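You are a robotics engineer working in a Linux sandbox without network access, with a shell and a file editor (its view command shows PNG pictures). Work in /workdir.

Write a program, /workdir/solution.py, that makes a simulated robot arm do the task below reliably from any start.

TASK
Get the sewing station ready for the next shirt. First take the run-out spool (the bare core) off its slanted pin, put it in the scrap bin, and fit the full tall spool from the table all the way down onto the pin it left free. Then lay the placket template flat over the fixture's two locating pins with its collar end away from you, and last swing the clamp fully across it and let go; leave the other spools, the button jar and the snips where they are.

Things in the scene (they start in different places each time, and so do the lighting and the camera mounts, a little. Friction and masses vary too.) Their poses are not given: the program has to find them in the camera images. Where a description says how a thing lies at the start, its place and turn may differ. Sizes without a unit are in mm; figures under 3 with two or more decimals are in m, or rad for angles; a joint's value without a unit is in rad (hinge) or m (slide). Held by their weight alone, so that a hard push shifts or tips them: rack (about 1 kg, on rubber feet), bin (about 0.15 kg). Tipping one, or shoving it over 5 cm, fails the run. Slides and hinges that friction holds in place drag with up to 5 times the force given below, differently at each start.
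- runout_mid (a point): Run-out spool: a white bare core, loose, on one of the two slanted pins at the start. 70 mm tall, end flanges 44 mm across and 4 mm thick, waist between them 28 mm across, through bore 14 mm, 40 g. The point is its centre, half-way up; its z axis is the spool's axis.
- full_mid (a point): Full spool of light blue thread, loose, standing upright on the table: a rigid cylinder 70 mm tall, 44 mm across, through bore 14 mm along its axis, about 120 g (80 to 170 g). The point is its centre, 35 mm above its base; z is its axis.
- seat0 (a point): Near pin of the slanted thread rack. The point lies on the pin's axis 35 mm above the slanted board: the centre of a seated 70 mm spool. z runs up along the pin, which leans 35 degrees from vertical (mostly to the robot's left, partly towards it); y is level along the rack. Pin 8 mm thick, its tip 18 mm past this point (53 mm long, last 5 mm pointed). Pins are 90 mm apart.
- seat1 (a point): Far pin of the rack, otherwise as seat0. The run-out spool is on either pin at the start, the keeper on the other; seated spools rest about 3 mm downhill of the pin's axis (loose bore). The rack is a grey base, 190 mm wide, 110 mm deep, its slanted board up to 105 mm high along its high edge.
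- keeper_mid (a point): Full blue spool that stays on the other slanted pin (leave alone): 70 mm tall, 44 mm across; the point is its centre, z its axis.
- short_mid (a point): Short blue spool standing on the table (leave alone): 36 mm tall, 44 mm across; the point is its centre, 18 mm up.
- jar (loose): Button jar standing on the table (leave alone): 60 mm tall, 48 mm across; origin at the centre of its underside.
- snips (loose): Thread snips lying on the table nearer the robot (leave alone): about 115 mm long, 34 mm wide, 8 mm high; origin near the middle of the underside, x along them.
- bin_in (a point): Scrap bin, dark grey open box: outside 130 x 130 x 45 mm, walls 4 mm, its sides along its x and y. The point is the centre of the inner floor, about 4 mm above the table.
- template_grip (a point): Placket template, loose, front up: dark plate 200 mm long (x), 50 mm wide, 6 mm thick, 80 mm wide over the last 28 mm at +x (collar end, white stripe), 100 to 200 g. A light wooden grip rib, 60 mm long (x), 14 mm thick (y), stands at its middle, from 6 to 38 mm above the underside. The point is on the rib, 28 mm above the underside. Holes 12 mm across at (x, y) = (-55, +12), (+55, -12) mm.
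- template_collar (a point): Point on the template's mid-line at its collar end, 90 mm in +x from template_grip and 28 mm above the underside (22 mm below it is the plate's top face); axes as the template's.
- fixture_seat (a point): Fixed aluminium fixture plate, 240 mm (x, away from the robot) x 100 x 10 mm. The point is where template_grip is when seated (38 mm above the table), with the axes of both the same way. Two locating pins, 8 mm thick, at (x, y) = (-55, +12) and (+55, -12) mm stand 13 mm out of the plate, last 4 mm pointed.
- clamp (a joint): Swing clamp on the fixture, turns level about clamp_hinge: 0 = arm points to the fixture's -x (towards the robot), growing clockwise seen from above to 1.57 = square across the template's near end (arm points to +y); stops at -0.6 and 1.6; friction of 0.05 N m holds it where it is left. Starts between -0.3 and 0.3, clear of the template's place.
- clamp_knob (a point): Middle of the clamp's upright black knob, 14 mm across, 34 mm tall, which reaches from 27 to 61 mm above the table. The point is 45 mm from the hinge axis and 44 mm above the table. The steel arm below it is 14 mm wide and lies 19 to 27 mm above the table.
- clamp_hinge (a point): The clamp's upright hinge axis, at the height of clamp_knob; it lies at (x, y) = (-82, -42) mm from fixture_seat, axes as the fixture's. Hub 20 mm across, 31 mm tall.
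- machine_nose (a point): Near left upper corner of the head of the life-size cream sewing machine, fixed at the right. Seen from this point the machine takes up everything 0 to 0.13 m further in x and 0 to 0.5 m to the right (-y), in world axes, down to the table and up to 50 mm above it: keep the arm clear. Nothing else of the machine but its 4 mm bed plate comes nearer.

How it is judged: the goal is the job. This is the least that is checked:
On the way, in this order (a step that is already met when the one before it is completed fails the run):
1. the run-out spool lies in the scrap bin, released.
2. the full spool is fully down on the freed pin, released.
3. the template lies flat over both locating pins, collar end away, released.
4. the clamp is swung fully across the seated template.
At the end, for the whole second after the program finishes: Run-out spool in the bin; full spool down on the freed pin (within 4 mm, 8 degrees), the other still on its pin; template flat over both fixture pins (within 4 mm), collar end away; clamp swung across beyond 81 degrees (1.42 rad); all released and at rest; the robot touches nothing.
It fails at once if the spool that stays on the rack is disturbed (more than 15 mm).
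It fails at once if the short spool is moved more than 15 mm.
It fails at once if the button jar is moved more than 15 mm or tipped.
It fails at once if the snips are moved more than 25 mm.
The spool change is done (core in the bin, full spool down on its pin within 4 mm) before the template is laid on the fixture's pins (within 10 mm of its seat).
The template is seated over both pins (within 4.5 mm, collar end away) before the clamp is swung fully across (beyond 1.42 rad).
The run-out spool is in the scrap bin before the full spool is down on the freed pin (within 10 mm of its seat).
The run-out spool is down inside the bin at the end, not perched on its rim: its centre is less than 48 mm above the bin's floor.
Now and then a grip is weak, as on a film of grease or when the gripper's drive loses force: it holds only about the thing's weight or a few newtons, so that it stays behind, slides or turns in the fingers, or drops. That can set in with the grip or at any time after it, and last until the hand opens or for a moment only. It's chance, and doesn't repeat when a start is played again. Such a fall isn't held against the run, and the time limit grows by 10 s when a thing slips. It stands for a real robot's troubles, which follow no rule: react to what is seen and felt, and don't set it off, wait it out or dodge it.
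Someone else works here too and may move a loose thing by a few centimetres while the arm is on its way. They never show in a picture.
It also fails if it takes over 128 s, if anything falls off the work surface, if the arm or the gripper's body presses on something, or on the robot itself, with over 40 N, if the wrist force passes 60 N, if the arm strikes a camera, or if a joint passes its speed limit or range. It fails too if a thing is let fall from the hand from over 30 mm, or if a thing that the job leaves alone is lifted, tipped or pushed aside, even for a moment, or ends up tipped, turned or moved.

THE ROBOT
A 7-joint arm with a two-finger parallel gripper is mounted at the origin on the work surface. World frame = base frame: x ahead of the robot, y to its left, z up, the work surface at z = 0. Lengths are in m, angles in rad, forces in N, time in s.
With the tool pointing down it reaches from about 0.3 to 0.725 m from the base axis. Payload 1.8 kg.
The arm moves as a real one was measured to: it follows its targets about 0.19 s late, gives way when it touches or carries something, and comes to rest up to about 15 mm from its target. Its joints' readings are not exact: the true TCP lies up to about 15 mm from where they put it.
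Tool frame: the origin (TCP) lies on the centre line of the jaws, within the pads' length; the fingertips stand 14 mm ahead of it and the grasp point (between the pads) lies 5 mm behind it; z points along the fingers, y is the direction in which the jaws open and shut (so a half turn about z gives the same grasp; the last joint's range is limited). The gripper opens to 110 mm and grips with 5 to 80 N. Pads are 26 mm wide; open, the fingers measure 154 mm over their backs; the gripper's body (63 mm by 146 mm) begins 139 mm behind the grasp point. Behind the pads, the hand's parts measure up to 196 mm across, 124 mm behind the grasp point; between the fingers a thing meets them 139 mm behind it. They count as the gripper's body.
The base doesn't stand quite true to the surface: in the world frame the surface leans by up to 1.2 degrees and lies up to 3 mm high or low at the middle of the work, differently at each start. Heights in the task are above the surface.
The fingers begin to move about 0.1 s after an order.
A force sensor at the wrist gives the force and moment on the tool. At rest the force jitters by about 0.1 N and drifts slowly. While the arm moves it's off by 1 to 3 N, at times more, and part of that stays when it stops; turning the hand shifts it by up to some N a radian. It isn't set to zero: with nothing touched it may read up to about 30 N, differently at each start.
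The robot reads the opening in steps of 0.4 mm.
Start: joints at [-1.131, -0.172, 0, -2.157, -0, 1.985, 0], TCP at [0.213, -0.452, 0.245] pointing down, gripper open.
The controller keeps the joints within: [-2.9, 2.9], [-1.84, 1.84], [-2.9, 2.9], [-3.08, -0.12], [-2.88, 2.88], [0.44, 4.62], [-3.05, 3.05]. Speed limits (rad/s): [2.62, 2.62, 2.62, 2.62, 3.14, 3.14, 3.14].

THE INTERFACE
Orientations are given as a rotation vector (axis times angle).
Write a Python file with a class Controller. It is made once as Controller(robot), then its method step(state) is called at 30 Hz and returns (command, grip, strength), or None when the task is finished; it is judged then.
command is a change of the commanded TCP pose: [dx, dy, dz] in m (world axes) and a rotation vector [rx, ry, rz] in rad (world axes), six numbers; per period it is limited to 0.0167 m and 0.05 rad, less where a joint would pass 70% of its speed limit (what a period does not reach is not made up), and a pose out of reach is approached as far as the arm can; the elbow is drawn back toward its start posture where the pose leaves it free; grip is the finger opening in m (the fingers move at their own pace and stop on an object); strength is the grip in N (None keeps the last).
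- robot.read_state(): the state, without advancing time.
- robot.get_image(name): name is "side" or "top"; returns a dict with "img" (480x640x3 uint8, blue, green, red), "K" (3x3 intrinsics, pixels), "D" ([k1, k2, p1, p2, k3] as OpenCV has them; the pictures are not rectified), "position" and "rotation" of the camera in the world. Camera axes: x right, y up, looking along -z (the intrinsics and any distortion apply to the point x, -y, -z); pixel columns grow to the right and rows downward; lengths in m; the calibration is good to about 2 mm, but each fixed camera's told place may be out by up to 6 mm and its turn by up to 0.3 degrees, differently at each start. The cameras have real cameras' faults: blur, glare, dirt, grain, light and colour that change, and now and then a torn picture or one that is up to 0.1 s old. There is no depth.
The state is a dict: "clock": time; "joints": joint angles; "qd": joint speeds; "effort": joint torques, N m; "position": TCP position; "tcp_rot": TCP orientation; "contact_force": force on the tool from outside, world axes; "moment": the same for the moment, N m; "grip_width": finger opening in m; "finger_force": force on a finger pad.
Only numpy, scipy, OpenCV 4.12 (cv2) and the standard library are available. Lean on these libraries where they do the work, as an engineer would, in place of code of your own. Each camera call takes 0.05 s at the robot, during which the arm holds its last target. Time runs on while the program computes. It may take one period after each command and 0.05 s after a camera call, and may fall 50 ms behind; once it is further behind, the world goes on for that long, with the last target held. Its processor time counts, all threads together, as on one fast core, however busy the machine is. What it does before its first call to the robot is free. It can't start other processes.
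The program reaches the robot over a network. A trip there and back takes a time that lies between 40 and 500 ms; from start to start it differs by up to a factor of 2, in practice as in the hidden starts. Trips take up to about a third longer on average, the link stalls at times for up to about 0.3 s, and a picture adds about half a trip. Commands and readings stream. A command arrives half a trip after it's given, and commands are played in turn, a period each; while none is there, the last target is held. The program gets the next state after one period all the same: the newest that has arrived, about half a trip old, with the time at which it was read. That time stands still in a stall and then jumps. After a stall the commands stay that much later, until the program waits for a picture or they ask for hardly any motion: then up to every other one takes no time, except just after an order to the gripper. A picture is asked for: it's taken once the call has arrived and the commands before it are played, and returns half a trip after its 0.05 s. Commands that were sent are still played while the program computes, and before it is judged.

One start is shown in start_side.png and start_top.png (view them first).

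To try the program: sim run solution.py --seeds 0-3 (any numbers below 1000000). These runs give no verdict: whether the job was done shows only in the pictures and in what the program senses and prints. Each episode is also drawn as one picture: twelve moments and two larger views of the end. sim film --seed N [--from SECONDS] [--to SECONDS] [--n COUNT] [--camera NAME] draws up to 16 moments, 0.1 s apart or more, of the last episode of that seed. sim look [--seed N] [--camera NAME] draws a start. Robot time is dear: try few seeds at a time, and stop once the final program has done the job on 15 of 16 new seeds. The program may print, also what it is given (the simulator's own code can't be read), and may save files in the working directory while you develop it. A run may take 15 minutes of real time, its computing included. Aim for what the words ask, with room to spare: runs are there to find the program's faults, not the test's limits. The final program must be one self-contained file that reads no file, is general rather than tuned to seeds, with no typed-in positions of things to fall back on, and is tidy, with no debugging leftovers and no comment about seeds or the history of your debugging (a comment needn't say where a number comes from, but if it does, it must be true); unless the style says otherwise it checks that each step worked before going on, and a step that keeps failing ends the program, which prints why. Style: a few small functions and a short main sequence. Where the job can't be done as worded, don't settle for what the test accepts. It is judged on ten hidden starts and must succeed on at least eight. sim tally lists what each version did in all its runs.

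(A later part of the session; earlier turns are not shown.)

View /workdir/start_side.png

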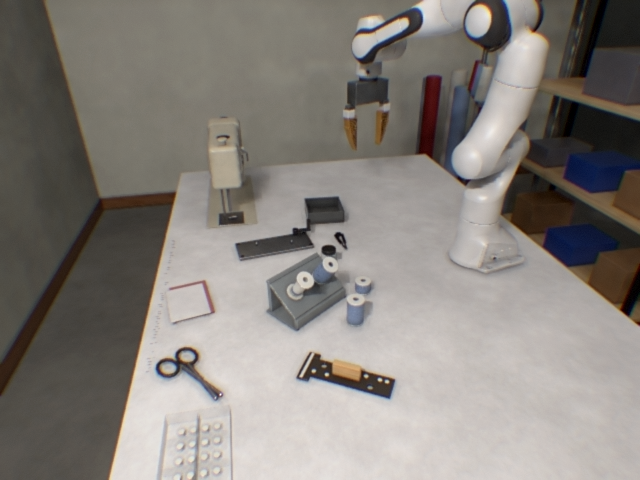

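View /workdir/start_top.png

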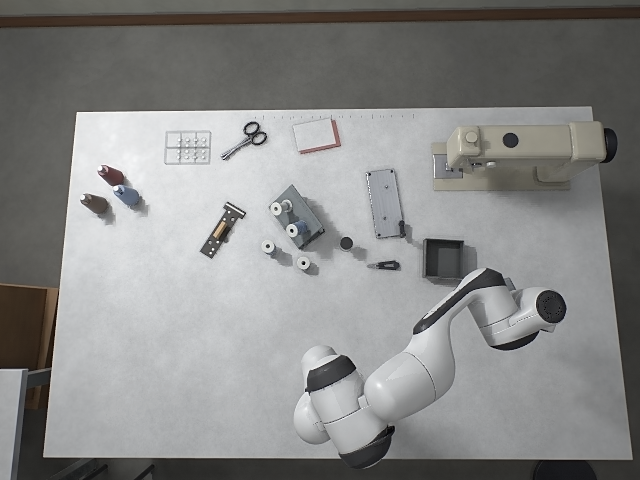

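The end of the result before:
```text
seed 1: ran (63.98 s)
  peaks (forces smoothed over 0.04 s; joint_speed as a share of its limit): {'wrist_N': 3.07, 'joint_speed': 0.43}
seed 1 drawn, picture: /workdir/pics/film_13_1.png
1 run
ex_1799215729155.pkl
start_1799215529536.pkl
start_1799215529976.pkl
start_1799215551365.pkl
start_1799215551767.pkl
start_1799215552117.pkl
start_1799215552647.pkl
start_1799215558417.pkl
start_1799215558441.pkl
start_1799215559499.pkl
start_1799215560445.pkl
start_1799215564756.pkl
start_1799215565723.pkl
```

```bash
cd /workdir; python3 -c "import matplotlib" ; cat > dev/geo.py <<'E'
import numpy as np, cv2
from scipy.spatial.transform import Rotation as R
def proj(d,P):
    M=R.from_rotvec(d['rotation']).as_matrix()@np.diag([1,-1,-1])
    X=(np.atleast_2d(P)-d['position'])@M
    return cv2.projectPoints(X,np.zeros(3),np.zeros(3),d['K'],d['D'])[0][:,0]
def plot(series,w=1800,h=220):
    out=[]
    for name,t,ys in series:
        im=np.full((h,w,3),255,np.uint8); ys=np.array(ys).reshape(len(t),-1);lo,hi=ys.min(),ys.max()+1e-9
        for k in range(ys.shape[1]):
            cv2.polylines(im,[np.c_[(t-t[0])/(t[-1]-t[0])*w,h-5-(ys[:,k]-lo)/(hi-lo)*(h-10)].astype(np.int32)],False,[(0,0,255),(0,160,0),(255,0,0),(0,0,0),(200,0,200),(0,160,200),(160,160,0)][k],1,cv2.LINE_AA)
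        y0=int(h-5+lo/(hi-lo)*(h-10));cv2.line(im,(0,y0),(w,y0),(200,200,200))
        st=max(1,int((t[-1]-t[0])/25))
        for s in range(int(t[0])+1,int(t[-1])+1,st): cv2.putText(im,str(s),(int((s-t[0])/(t[-1]-t[0])*w),h-3),0,.35,(90,90,90))
        cv2.putText(im,'%s %.2f..%.2f'%(name,lo,hi),(5,15),0,.5,(0,0,0));cv2.line(im,(0,h-1),(w,h-1),(0,0,0));out.append(im)
    return np.vstack(out)
E
cat > dev/v2.py <<'E'
import pickle,glob,sys
from geo import *
np.set_printoptions(precision=4,suppress=True,linewidth=200)
log,pics=pickle.load(open(sorted(glob.glob('data/ex_*'))[-1],'rb'))
for k,nm in ((0,'T'),(1,'S')):
    L=[]
    for p in pics:
        d=p[k];st=p[2];u=proj(d,st['position'])[0]
        c=proj(d,st['position']-R.from_rotvec(st['tcp_rot']).apply([0,0,.06]))[0]
        im=cv2.getRectSubPix(d['img'],(130,130),tuple(np.round(c)));im=cv2.resize(im,None,fx=3,fy=3,interpolation=cv2.INTER_CUBIC)
        cv2.circle(im,tuple(((u-np.round(c)+65)*3).astype(int)),2,(0,0,255),-1);L.append(im)
    cv2.imwrite('pics/%s.png'%nm,np.vstack([np.hstack(L[i:i+5]) for i in range(0,15,5)]))
t=np.array([l[0]['clock'] for l in log]);P=np.array([l[0]['position'] for l in log]);C=np.array([l[1] for l in log])
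F=np.array([l[0]['contact_force'] for l in log])
E=np.array([(R.from_rotvec(l[0]['tcp_rot'])*R.from_rotvec(l[2]).inv()).as_rotvec() for l in log])
i=len(t)-490
cv2.imwrite('pics/P.png',plot([('err',t,np.clip((P-C)*1e3,-20,20)),('rot',t,np.clip(np.degrees(E),-3,3)),('F',t,F-F[0]),('g',t,[l[0]['grip_width'] for l in log]),('slow',t[i:],np.c_[P[i:]-C[i],C[i:]-C[i]]*1e3),('F',t[i:],F[i:]-F[i])]))
E
python3 dev/v2.py
```

View /workdir/pics/T.png

View /workdir/pics/S.png

View /workdir/pics/P.png

```text
Traceback (most recent call last):
  File "<string>", line 1, in <module>
    import matplotlib
ModuleNotFoundError: No module named 'matplotlib'
```

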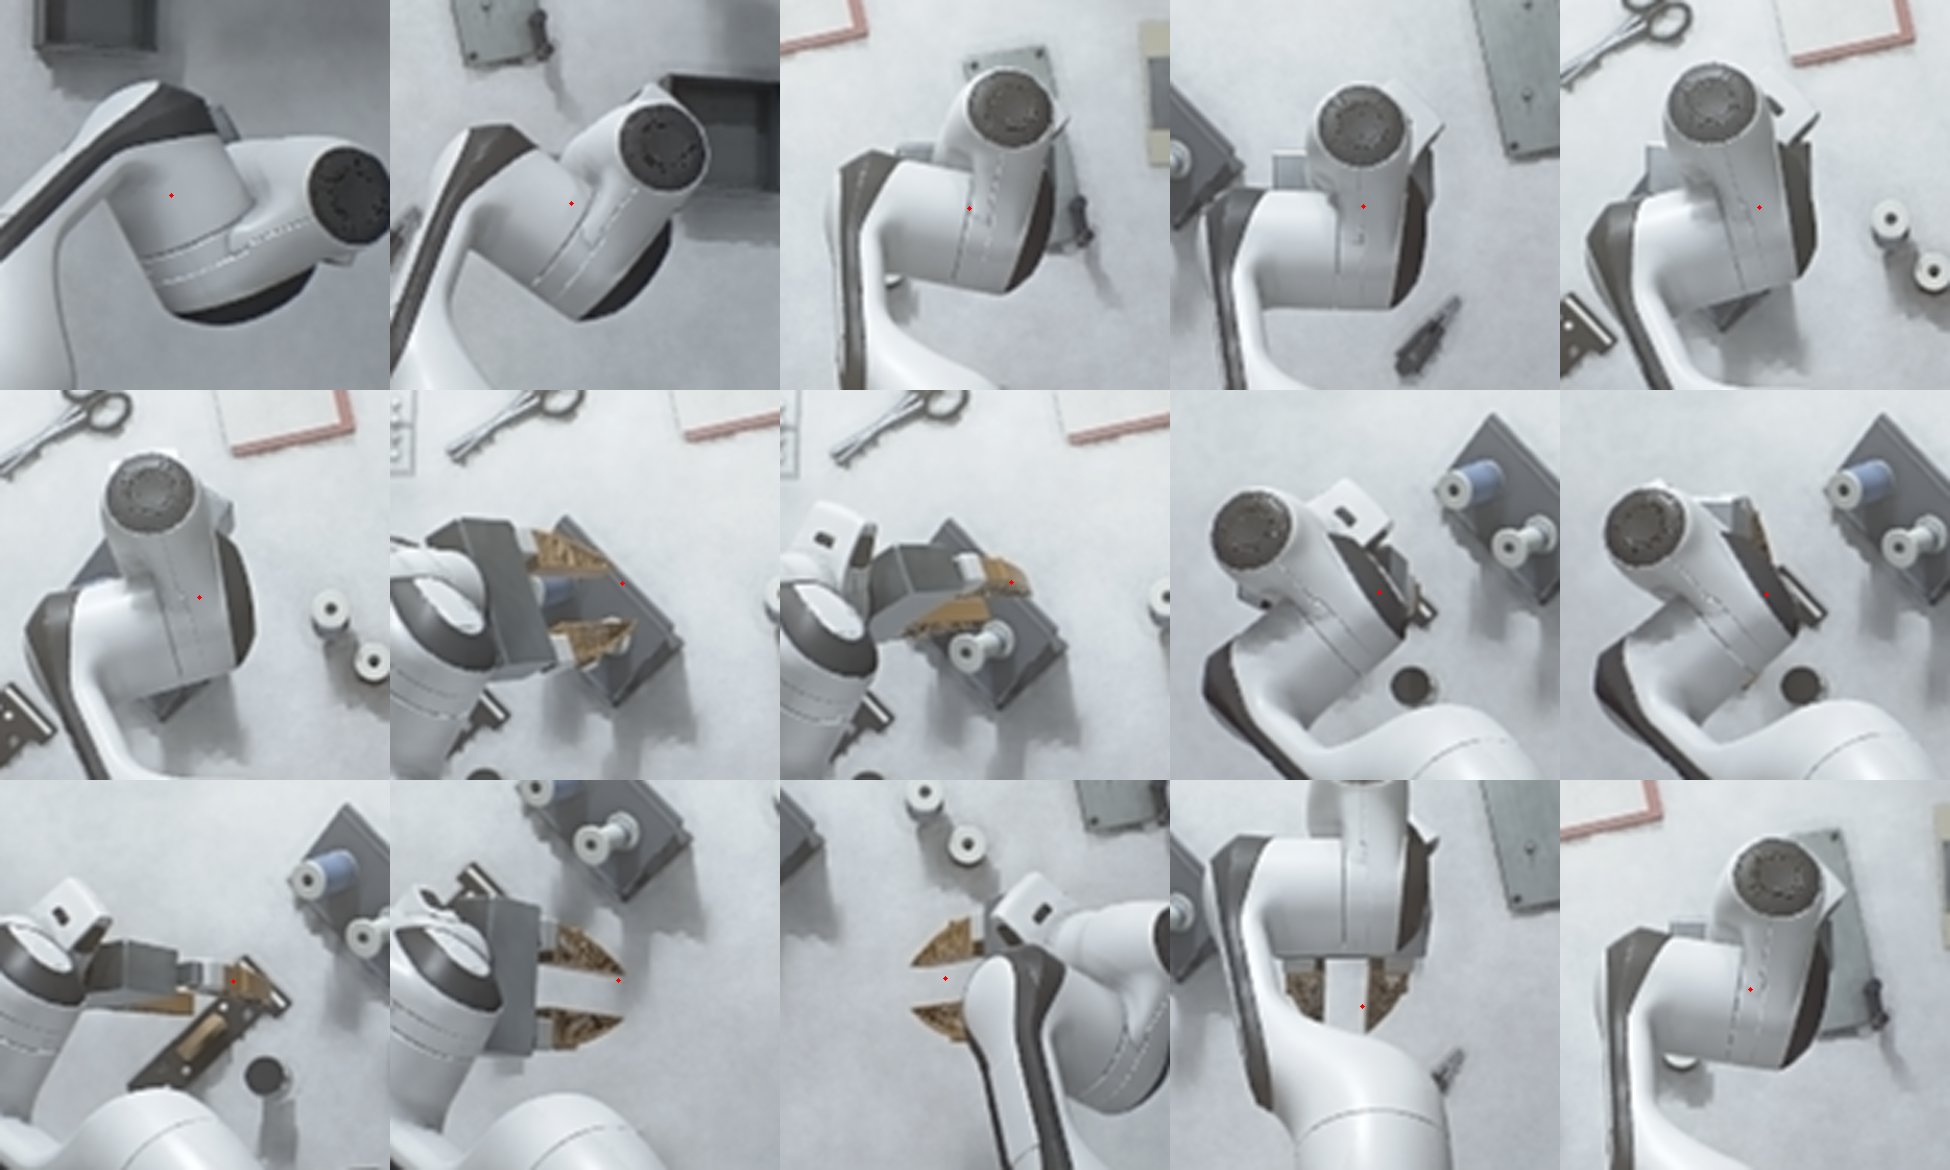

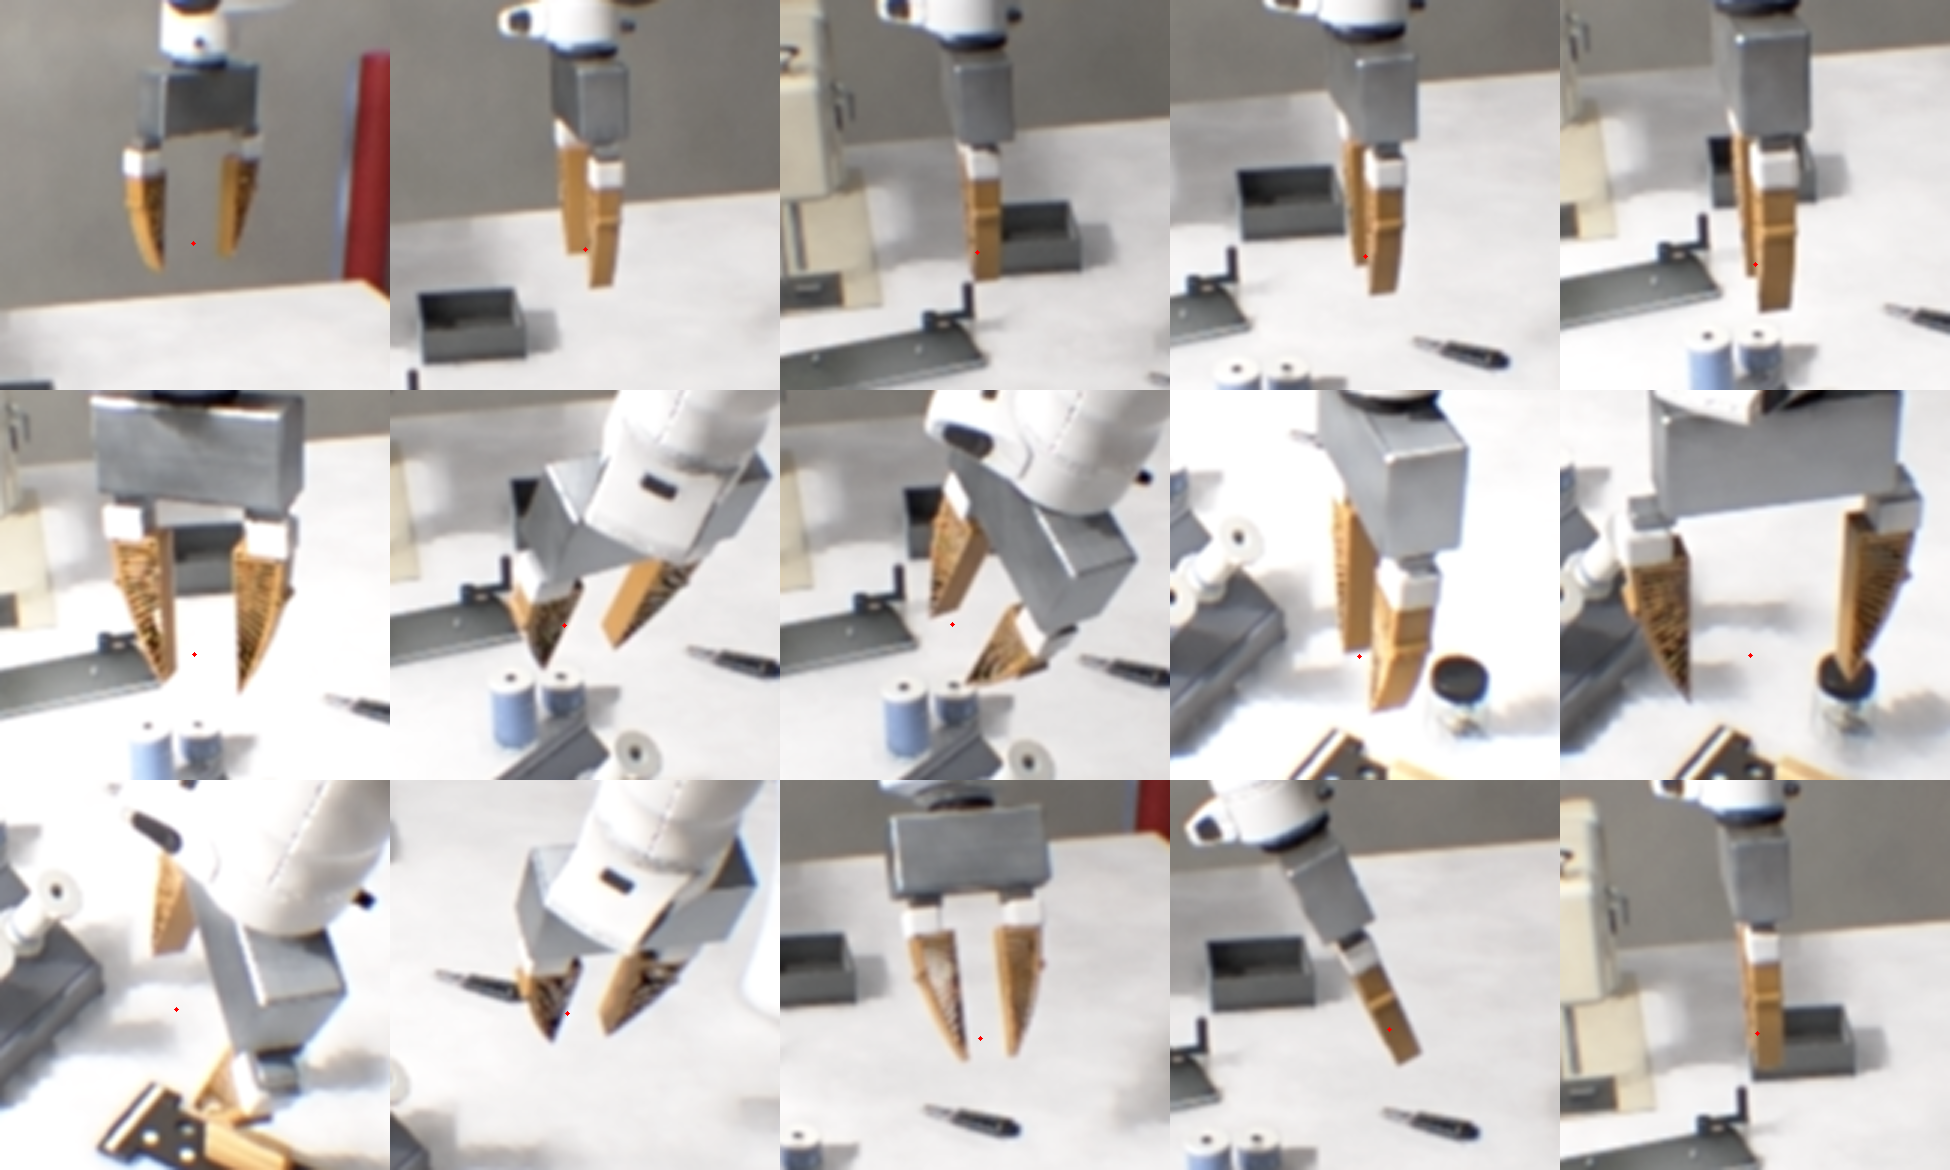

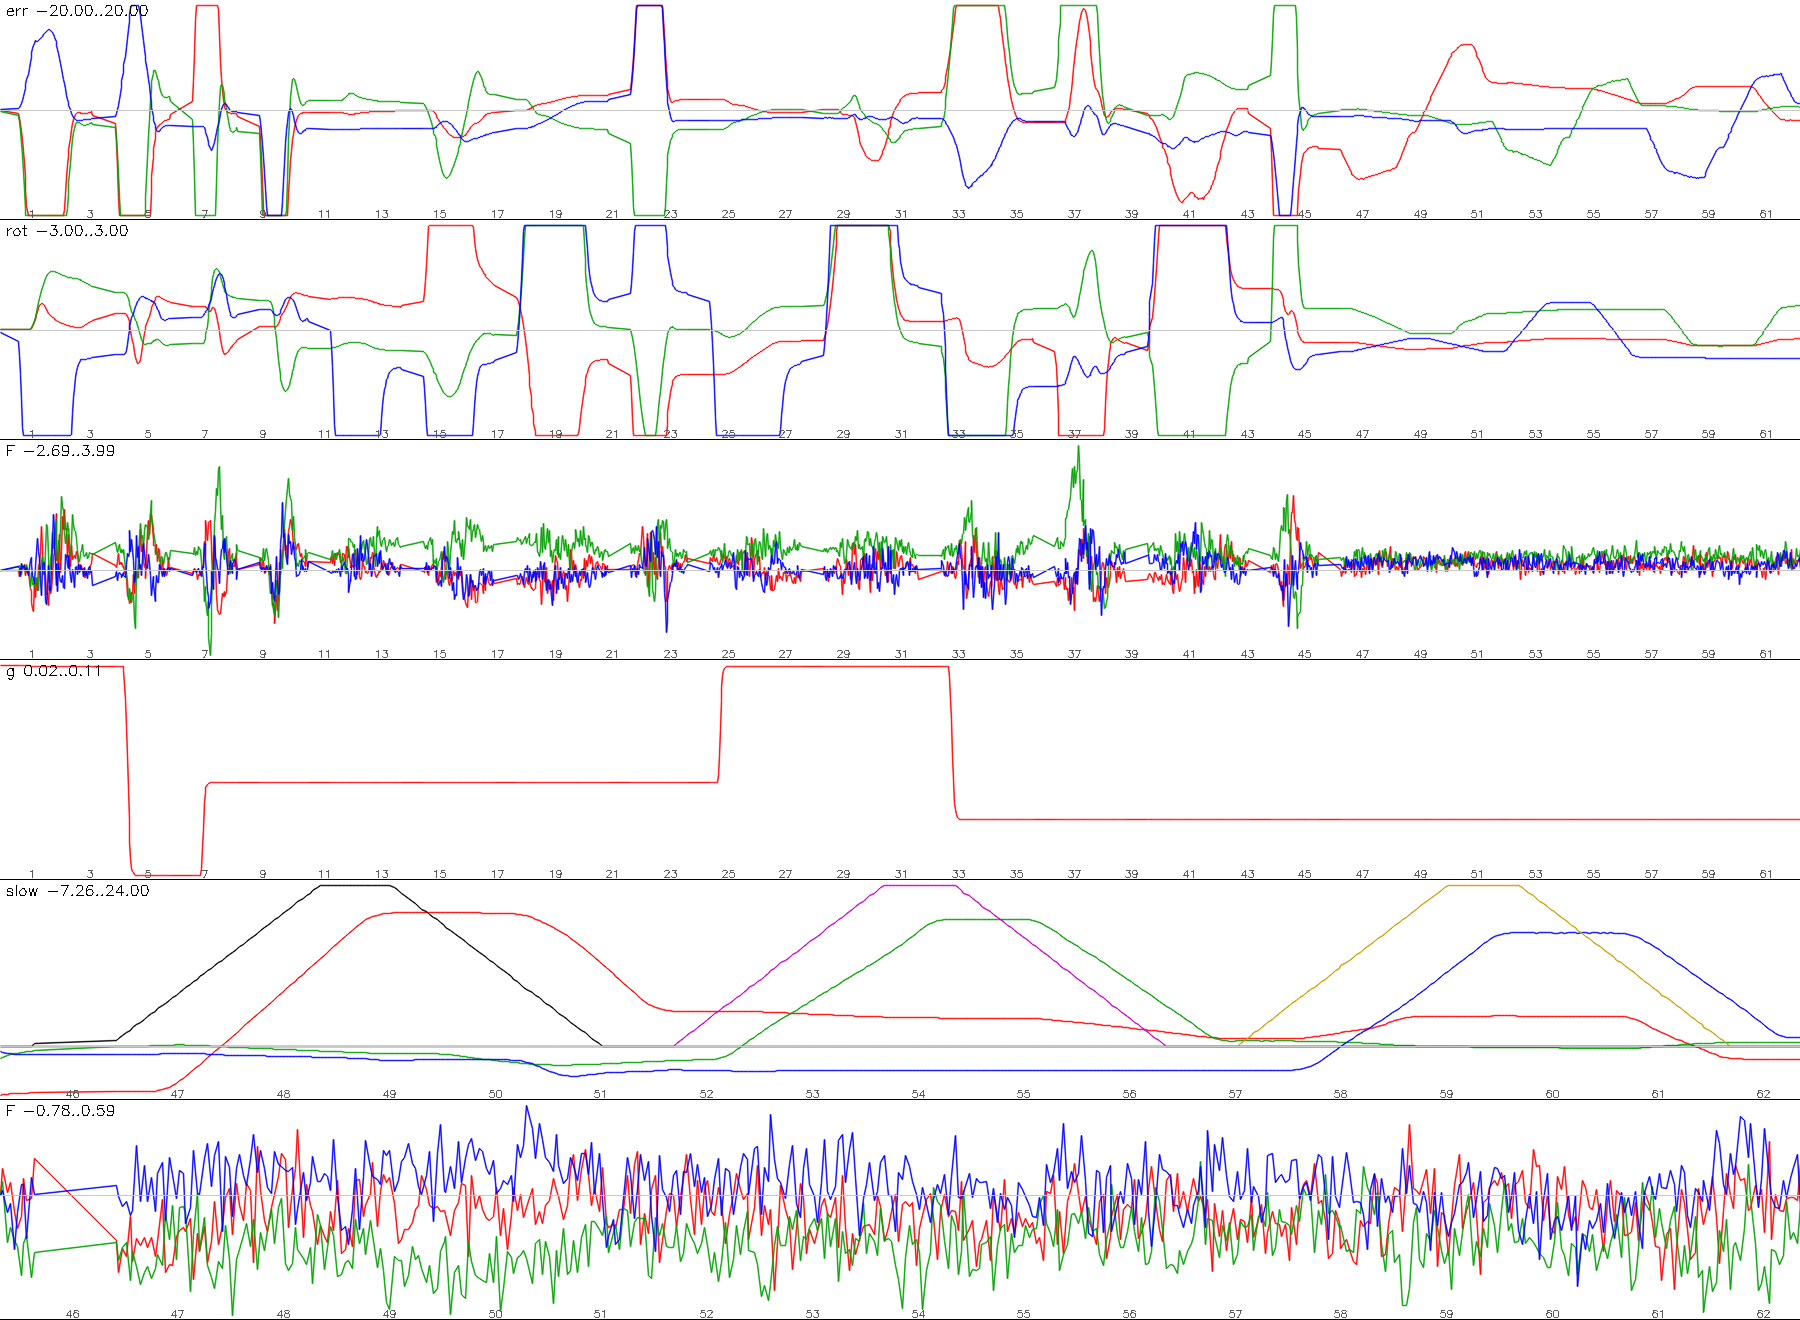

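```bash
cd /workdir; cat >> dev/geo.py <<'E'
DH=[(0,.333,0),(0,0,-np.pi/2),(0,.316,np.pi/2),(.0825,0,np.pi/2),(-.0825,.384,-np.pi/2),(0,0,np.pi/2),(.088,0,np.pi/2)]
def frames(q):
    T=np.eye(4);out=[]
    for (a,d,al),t in zip(DH,q):
        c,s,ca,sa=np.cos(t),np.sin(t),np.cos(al),np.sin(al)
        T=T@np.array([[c,-s,0,a],[s*ca,c*ca,-sa,-d*sa],[s*sa,c*sa,ca,d*ca],[0,0,0,1]]);out.append(T)
    return np.array(out)
def jac(q,p):
    F=frames(q);z=F[:,:3,2];return np.r_[np.cross(z,p-F[:,:3,3]).T,z.T]
E
cat > dev/v3.py <<'E'
import pickle,glob,sys
from geo import *
np.set_printoptions(precision=4,suppress=True,linewidth=200)
log,pics=pickle.load(open(sorted(glob.glob('data/ex_*'))[-1],'rb'))
for l in log[::200]:
    s=l[0];T=frames(s['joints'])[-1]
    print(T[:3,:3].T@(s['position']-T[:3,3]),(R.from_matrix(T[:3,:3]).inv()*R.from_rotvec(s['tcp_rot'])).as_rotvec(),s['joints'])
t=np.array([l[0]['clock'] for l in log]);E=[];V=[]
for i,l in enumerate(log):
    s=l[0];c=log[max(0,i-8)]
    e=np.r_[c[1]-s['position'],(R.from_rotvec(c[2])*R.from_rotvec(s['tcp_rot']).inv()).as_rotvec()]
    E.append(np.linalg.pinv(jac(s['joints'],s['position']))@e);V.append(s['qd'])
E=np.array(E);V=np.array(V)
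cv2.imwrite('pics/P.png',plot([('j%d'%j,t,np.c_[np.clip(E[:,j]*1e3,-30,30),np.clip(V[:,j]*200,-30,30)]) for j in range(7)],h=200))
print(np.round(np.diff(t)[:200],3))
fs=sorted(glob.glob('data/start_*.pkl'))
def crop(k,cam,x,y,w,h,s):
    o,_=pickle.load(open(fs[k],'rb'));im=np.mean([d['img'] for n,d in o if n==cam],0)
    return cv2.resize(im[y:y+h,x:x+w],None,fx=s,fy=s,interpolation=cv2.INTER_LANCZOS4)
cv2.imwrite('pics/S.png',np.vstack([np.hstack([crop(0,'side',255,265,110,110,8),crop(1,'side',255,265,110,110,8)]),np.hstack([crop(1,'side',315,340,110,90,8),crop(0,'side',210,185,110,90,8)])]))
cv2.imwrite('pics/T.png',np.vstack([np.hstack([crop(0,'top',172,165,125,125,7),crop(1,'top',175,160,125,125,7)]),np.hstack([crop(1,'top',362,170,125,100,7),crop(0,'top',358,140,125,100,7)])]))
E
python3 dev/v3.py
```

View /workdir/pics/T.png

View /workdir/pics/S.png

View /workdir/pics/P.png

```text
[-0.     -0.      0.3343] [ 0. -0. -0.] [-1.131  -0.1684  0.     -2.1563  0.      1.9852 -0.    ]
[-0.     -0.      0.3343] [ 0.  0. -0.] [-0.1648 -0.2394  0.1823 -2.4125  0.054   2.1703 -0.0262]
[ 0.     -0.      0.3343] [0. 0. 0.] [ 0.56    0.1975  0.0576 -1.8688 -0.6082  1.8326 -1.0508]
[ 0.     -0.      0.3343] [0. 0. 0.] [ 0.6369  0.2235  0.0672 -2.0046 -0.0181  2.2149 -0.4495]
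[ 0.     -0.      0.3343] [ 0.  0. -0.] [ 0.8757  0.1363 -0.0665 -2.0876 -0.3396  1.7879 -0.2832]
[ 0.     -0.      0.3343] [ 0. -0. -0.] [ 0.0025  0.0135 -0.0055 -2.1364  0.0168  1.7357 -0.028 ]
[-0.     -0.      0.3343] [0. 0. 0.] [-0.1506  0.0888 -0.0258 -1.9783 -0.0069  2.064  -0.1644]
[ 0.     -0.      0.3343] [0. 0. 0.] [-0.1667  0.0524 -0.0083 -2.021  -0.0069  2.064  -0.158 ]
[0.642 0.025 0.042 0.033 0.025 0.042 0.033 0.033 0.025 0.025 0.05  0.033 0.033 0.033 0.033 0.033 0.033 0.033 0.025 0.042 0.033 0.033 0.033 0.033 0.033 0.033 0.033 0.033 0.033 0.033 0.033 0.033 0.033
 0.033 0.033 0.033 0.033 0.033 0.025 0.042 0.033 0.033 0.033 0.033 0.033 0.033 0.033 0.033 0.025 0.033 0.042 0.033 0.025 0.025 0.042 0.042 0.033 0.033 0.025 0.042 0.033 0.033 0.033 0.033 0.033 0.033
 0.033 0.025 0.033 0.042 0.033 0.033 0.033 0.033 0.025 0.042 0.033 0.033 0.8   0.033 0.033 0.033 0.033 0.033 0.025 0.025 0.042 0.025 0.05  0.033 0.033 0.033 0.033 0.025 0.033 0.042 0.033 0.017 0.05
 0.033 0.025 0.042 0.025 0.042 0.025 0.042 0.033 0.033 0.033 0.033 0.017 0.05  0.033 0.025 0.042 0.033 0.025 0.042 0.025 0.042 0.033 0.033 0.033 0.017 0.042 0.042 0.033 0.033 0.025 0.042 0.033 0.025
 0.042 0.033 0.033 0.025 0.783 0.033 0.033 0.033 0.033 0.025 0.033 0.042 0.033 0.033 0.033 0.025 0.042 0.033 0.025 0.042 0.033 0.017 0.05  0.033 0.017 0.05  0.033 0.033 0.033 0.033 0.033 0.025 0.033
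 0.042 0.033 0.033 0.033 0.033 0.017 0.042 0.042 0.025 0.042 0.033 0.017 0.05  0.025 0.042 0.033 0.033 0.033 0.025 0.758 0.033 0.042 0.033 0.033 0.025 0.033 0.033 0.042 0.033 0.033 0.025 0.042 0.033
 0.033 0.033]
[ WARN:0@0.668] global loadsave.cpp:1063 imwrite_ Unsupported depth image for selected encoder is fallbacked to CV_8U.
```

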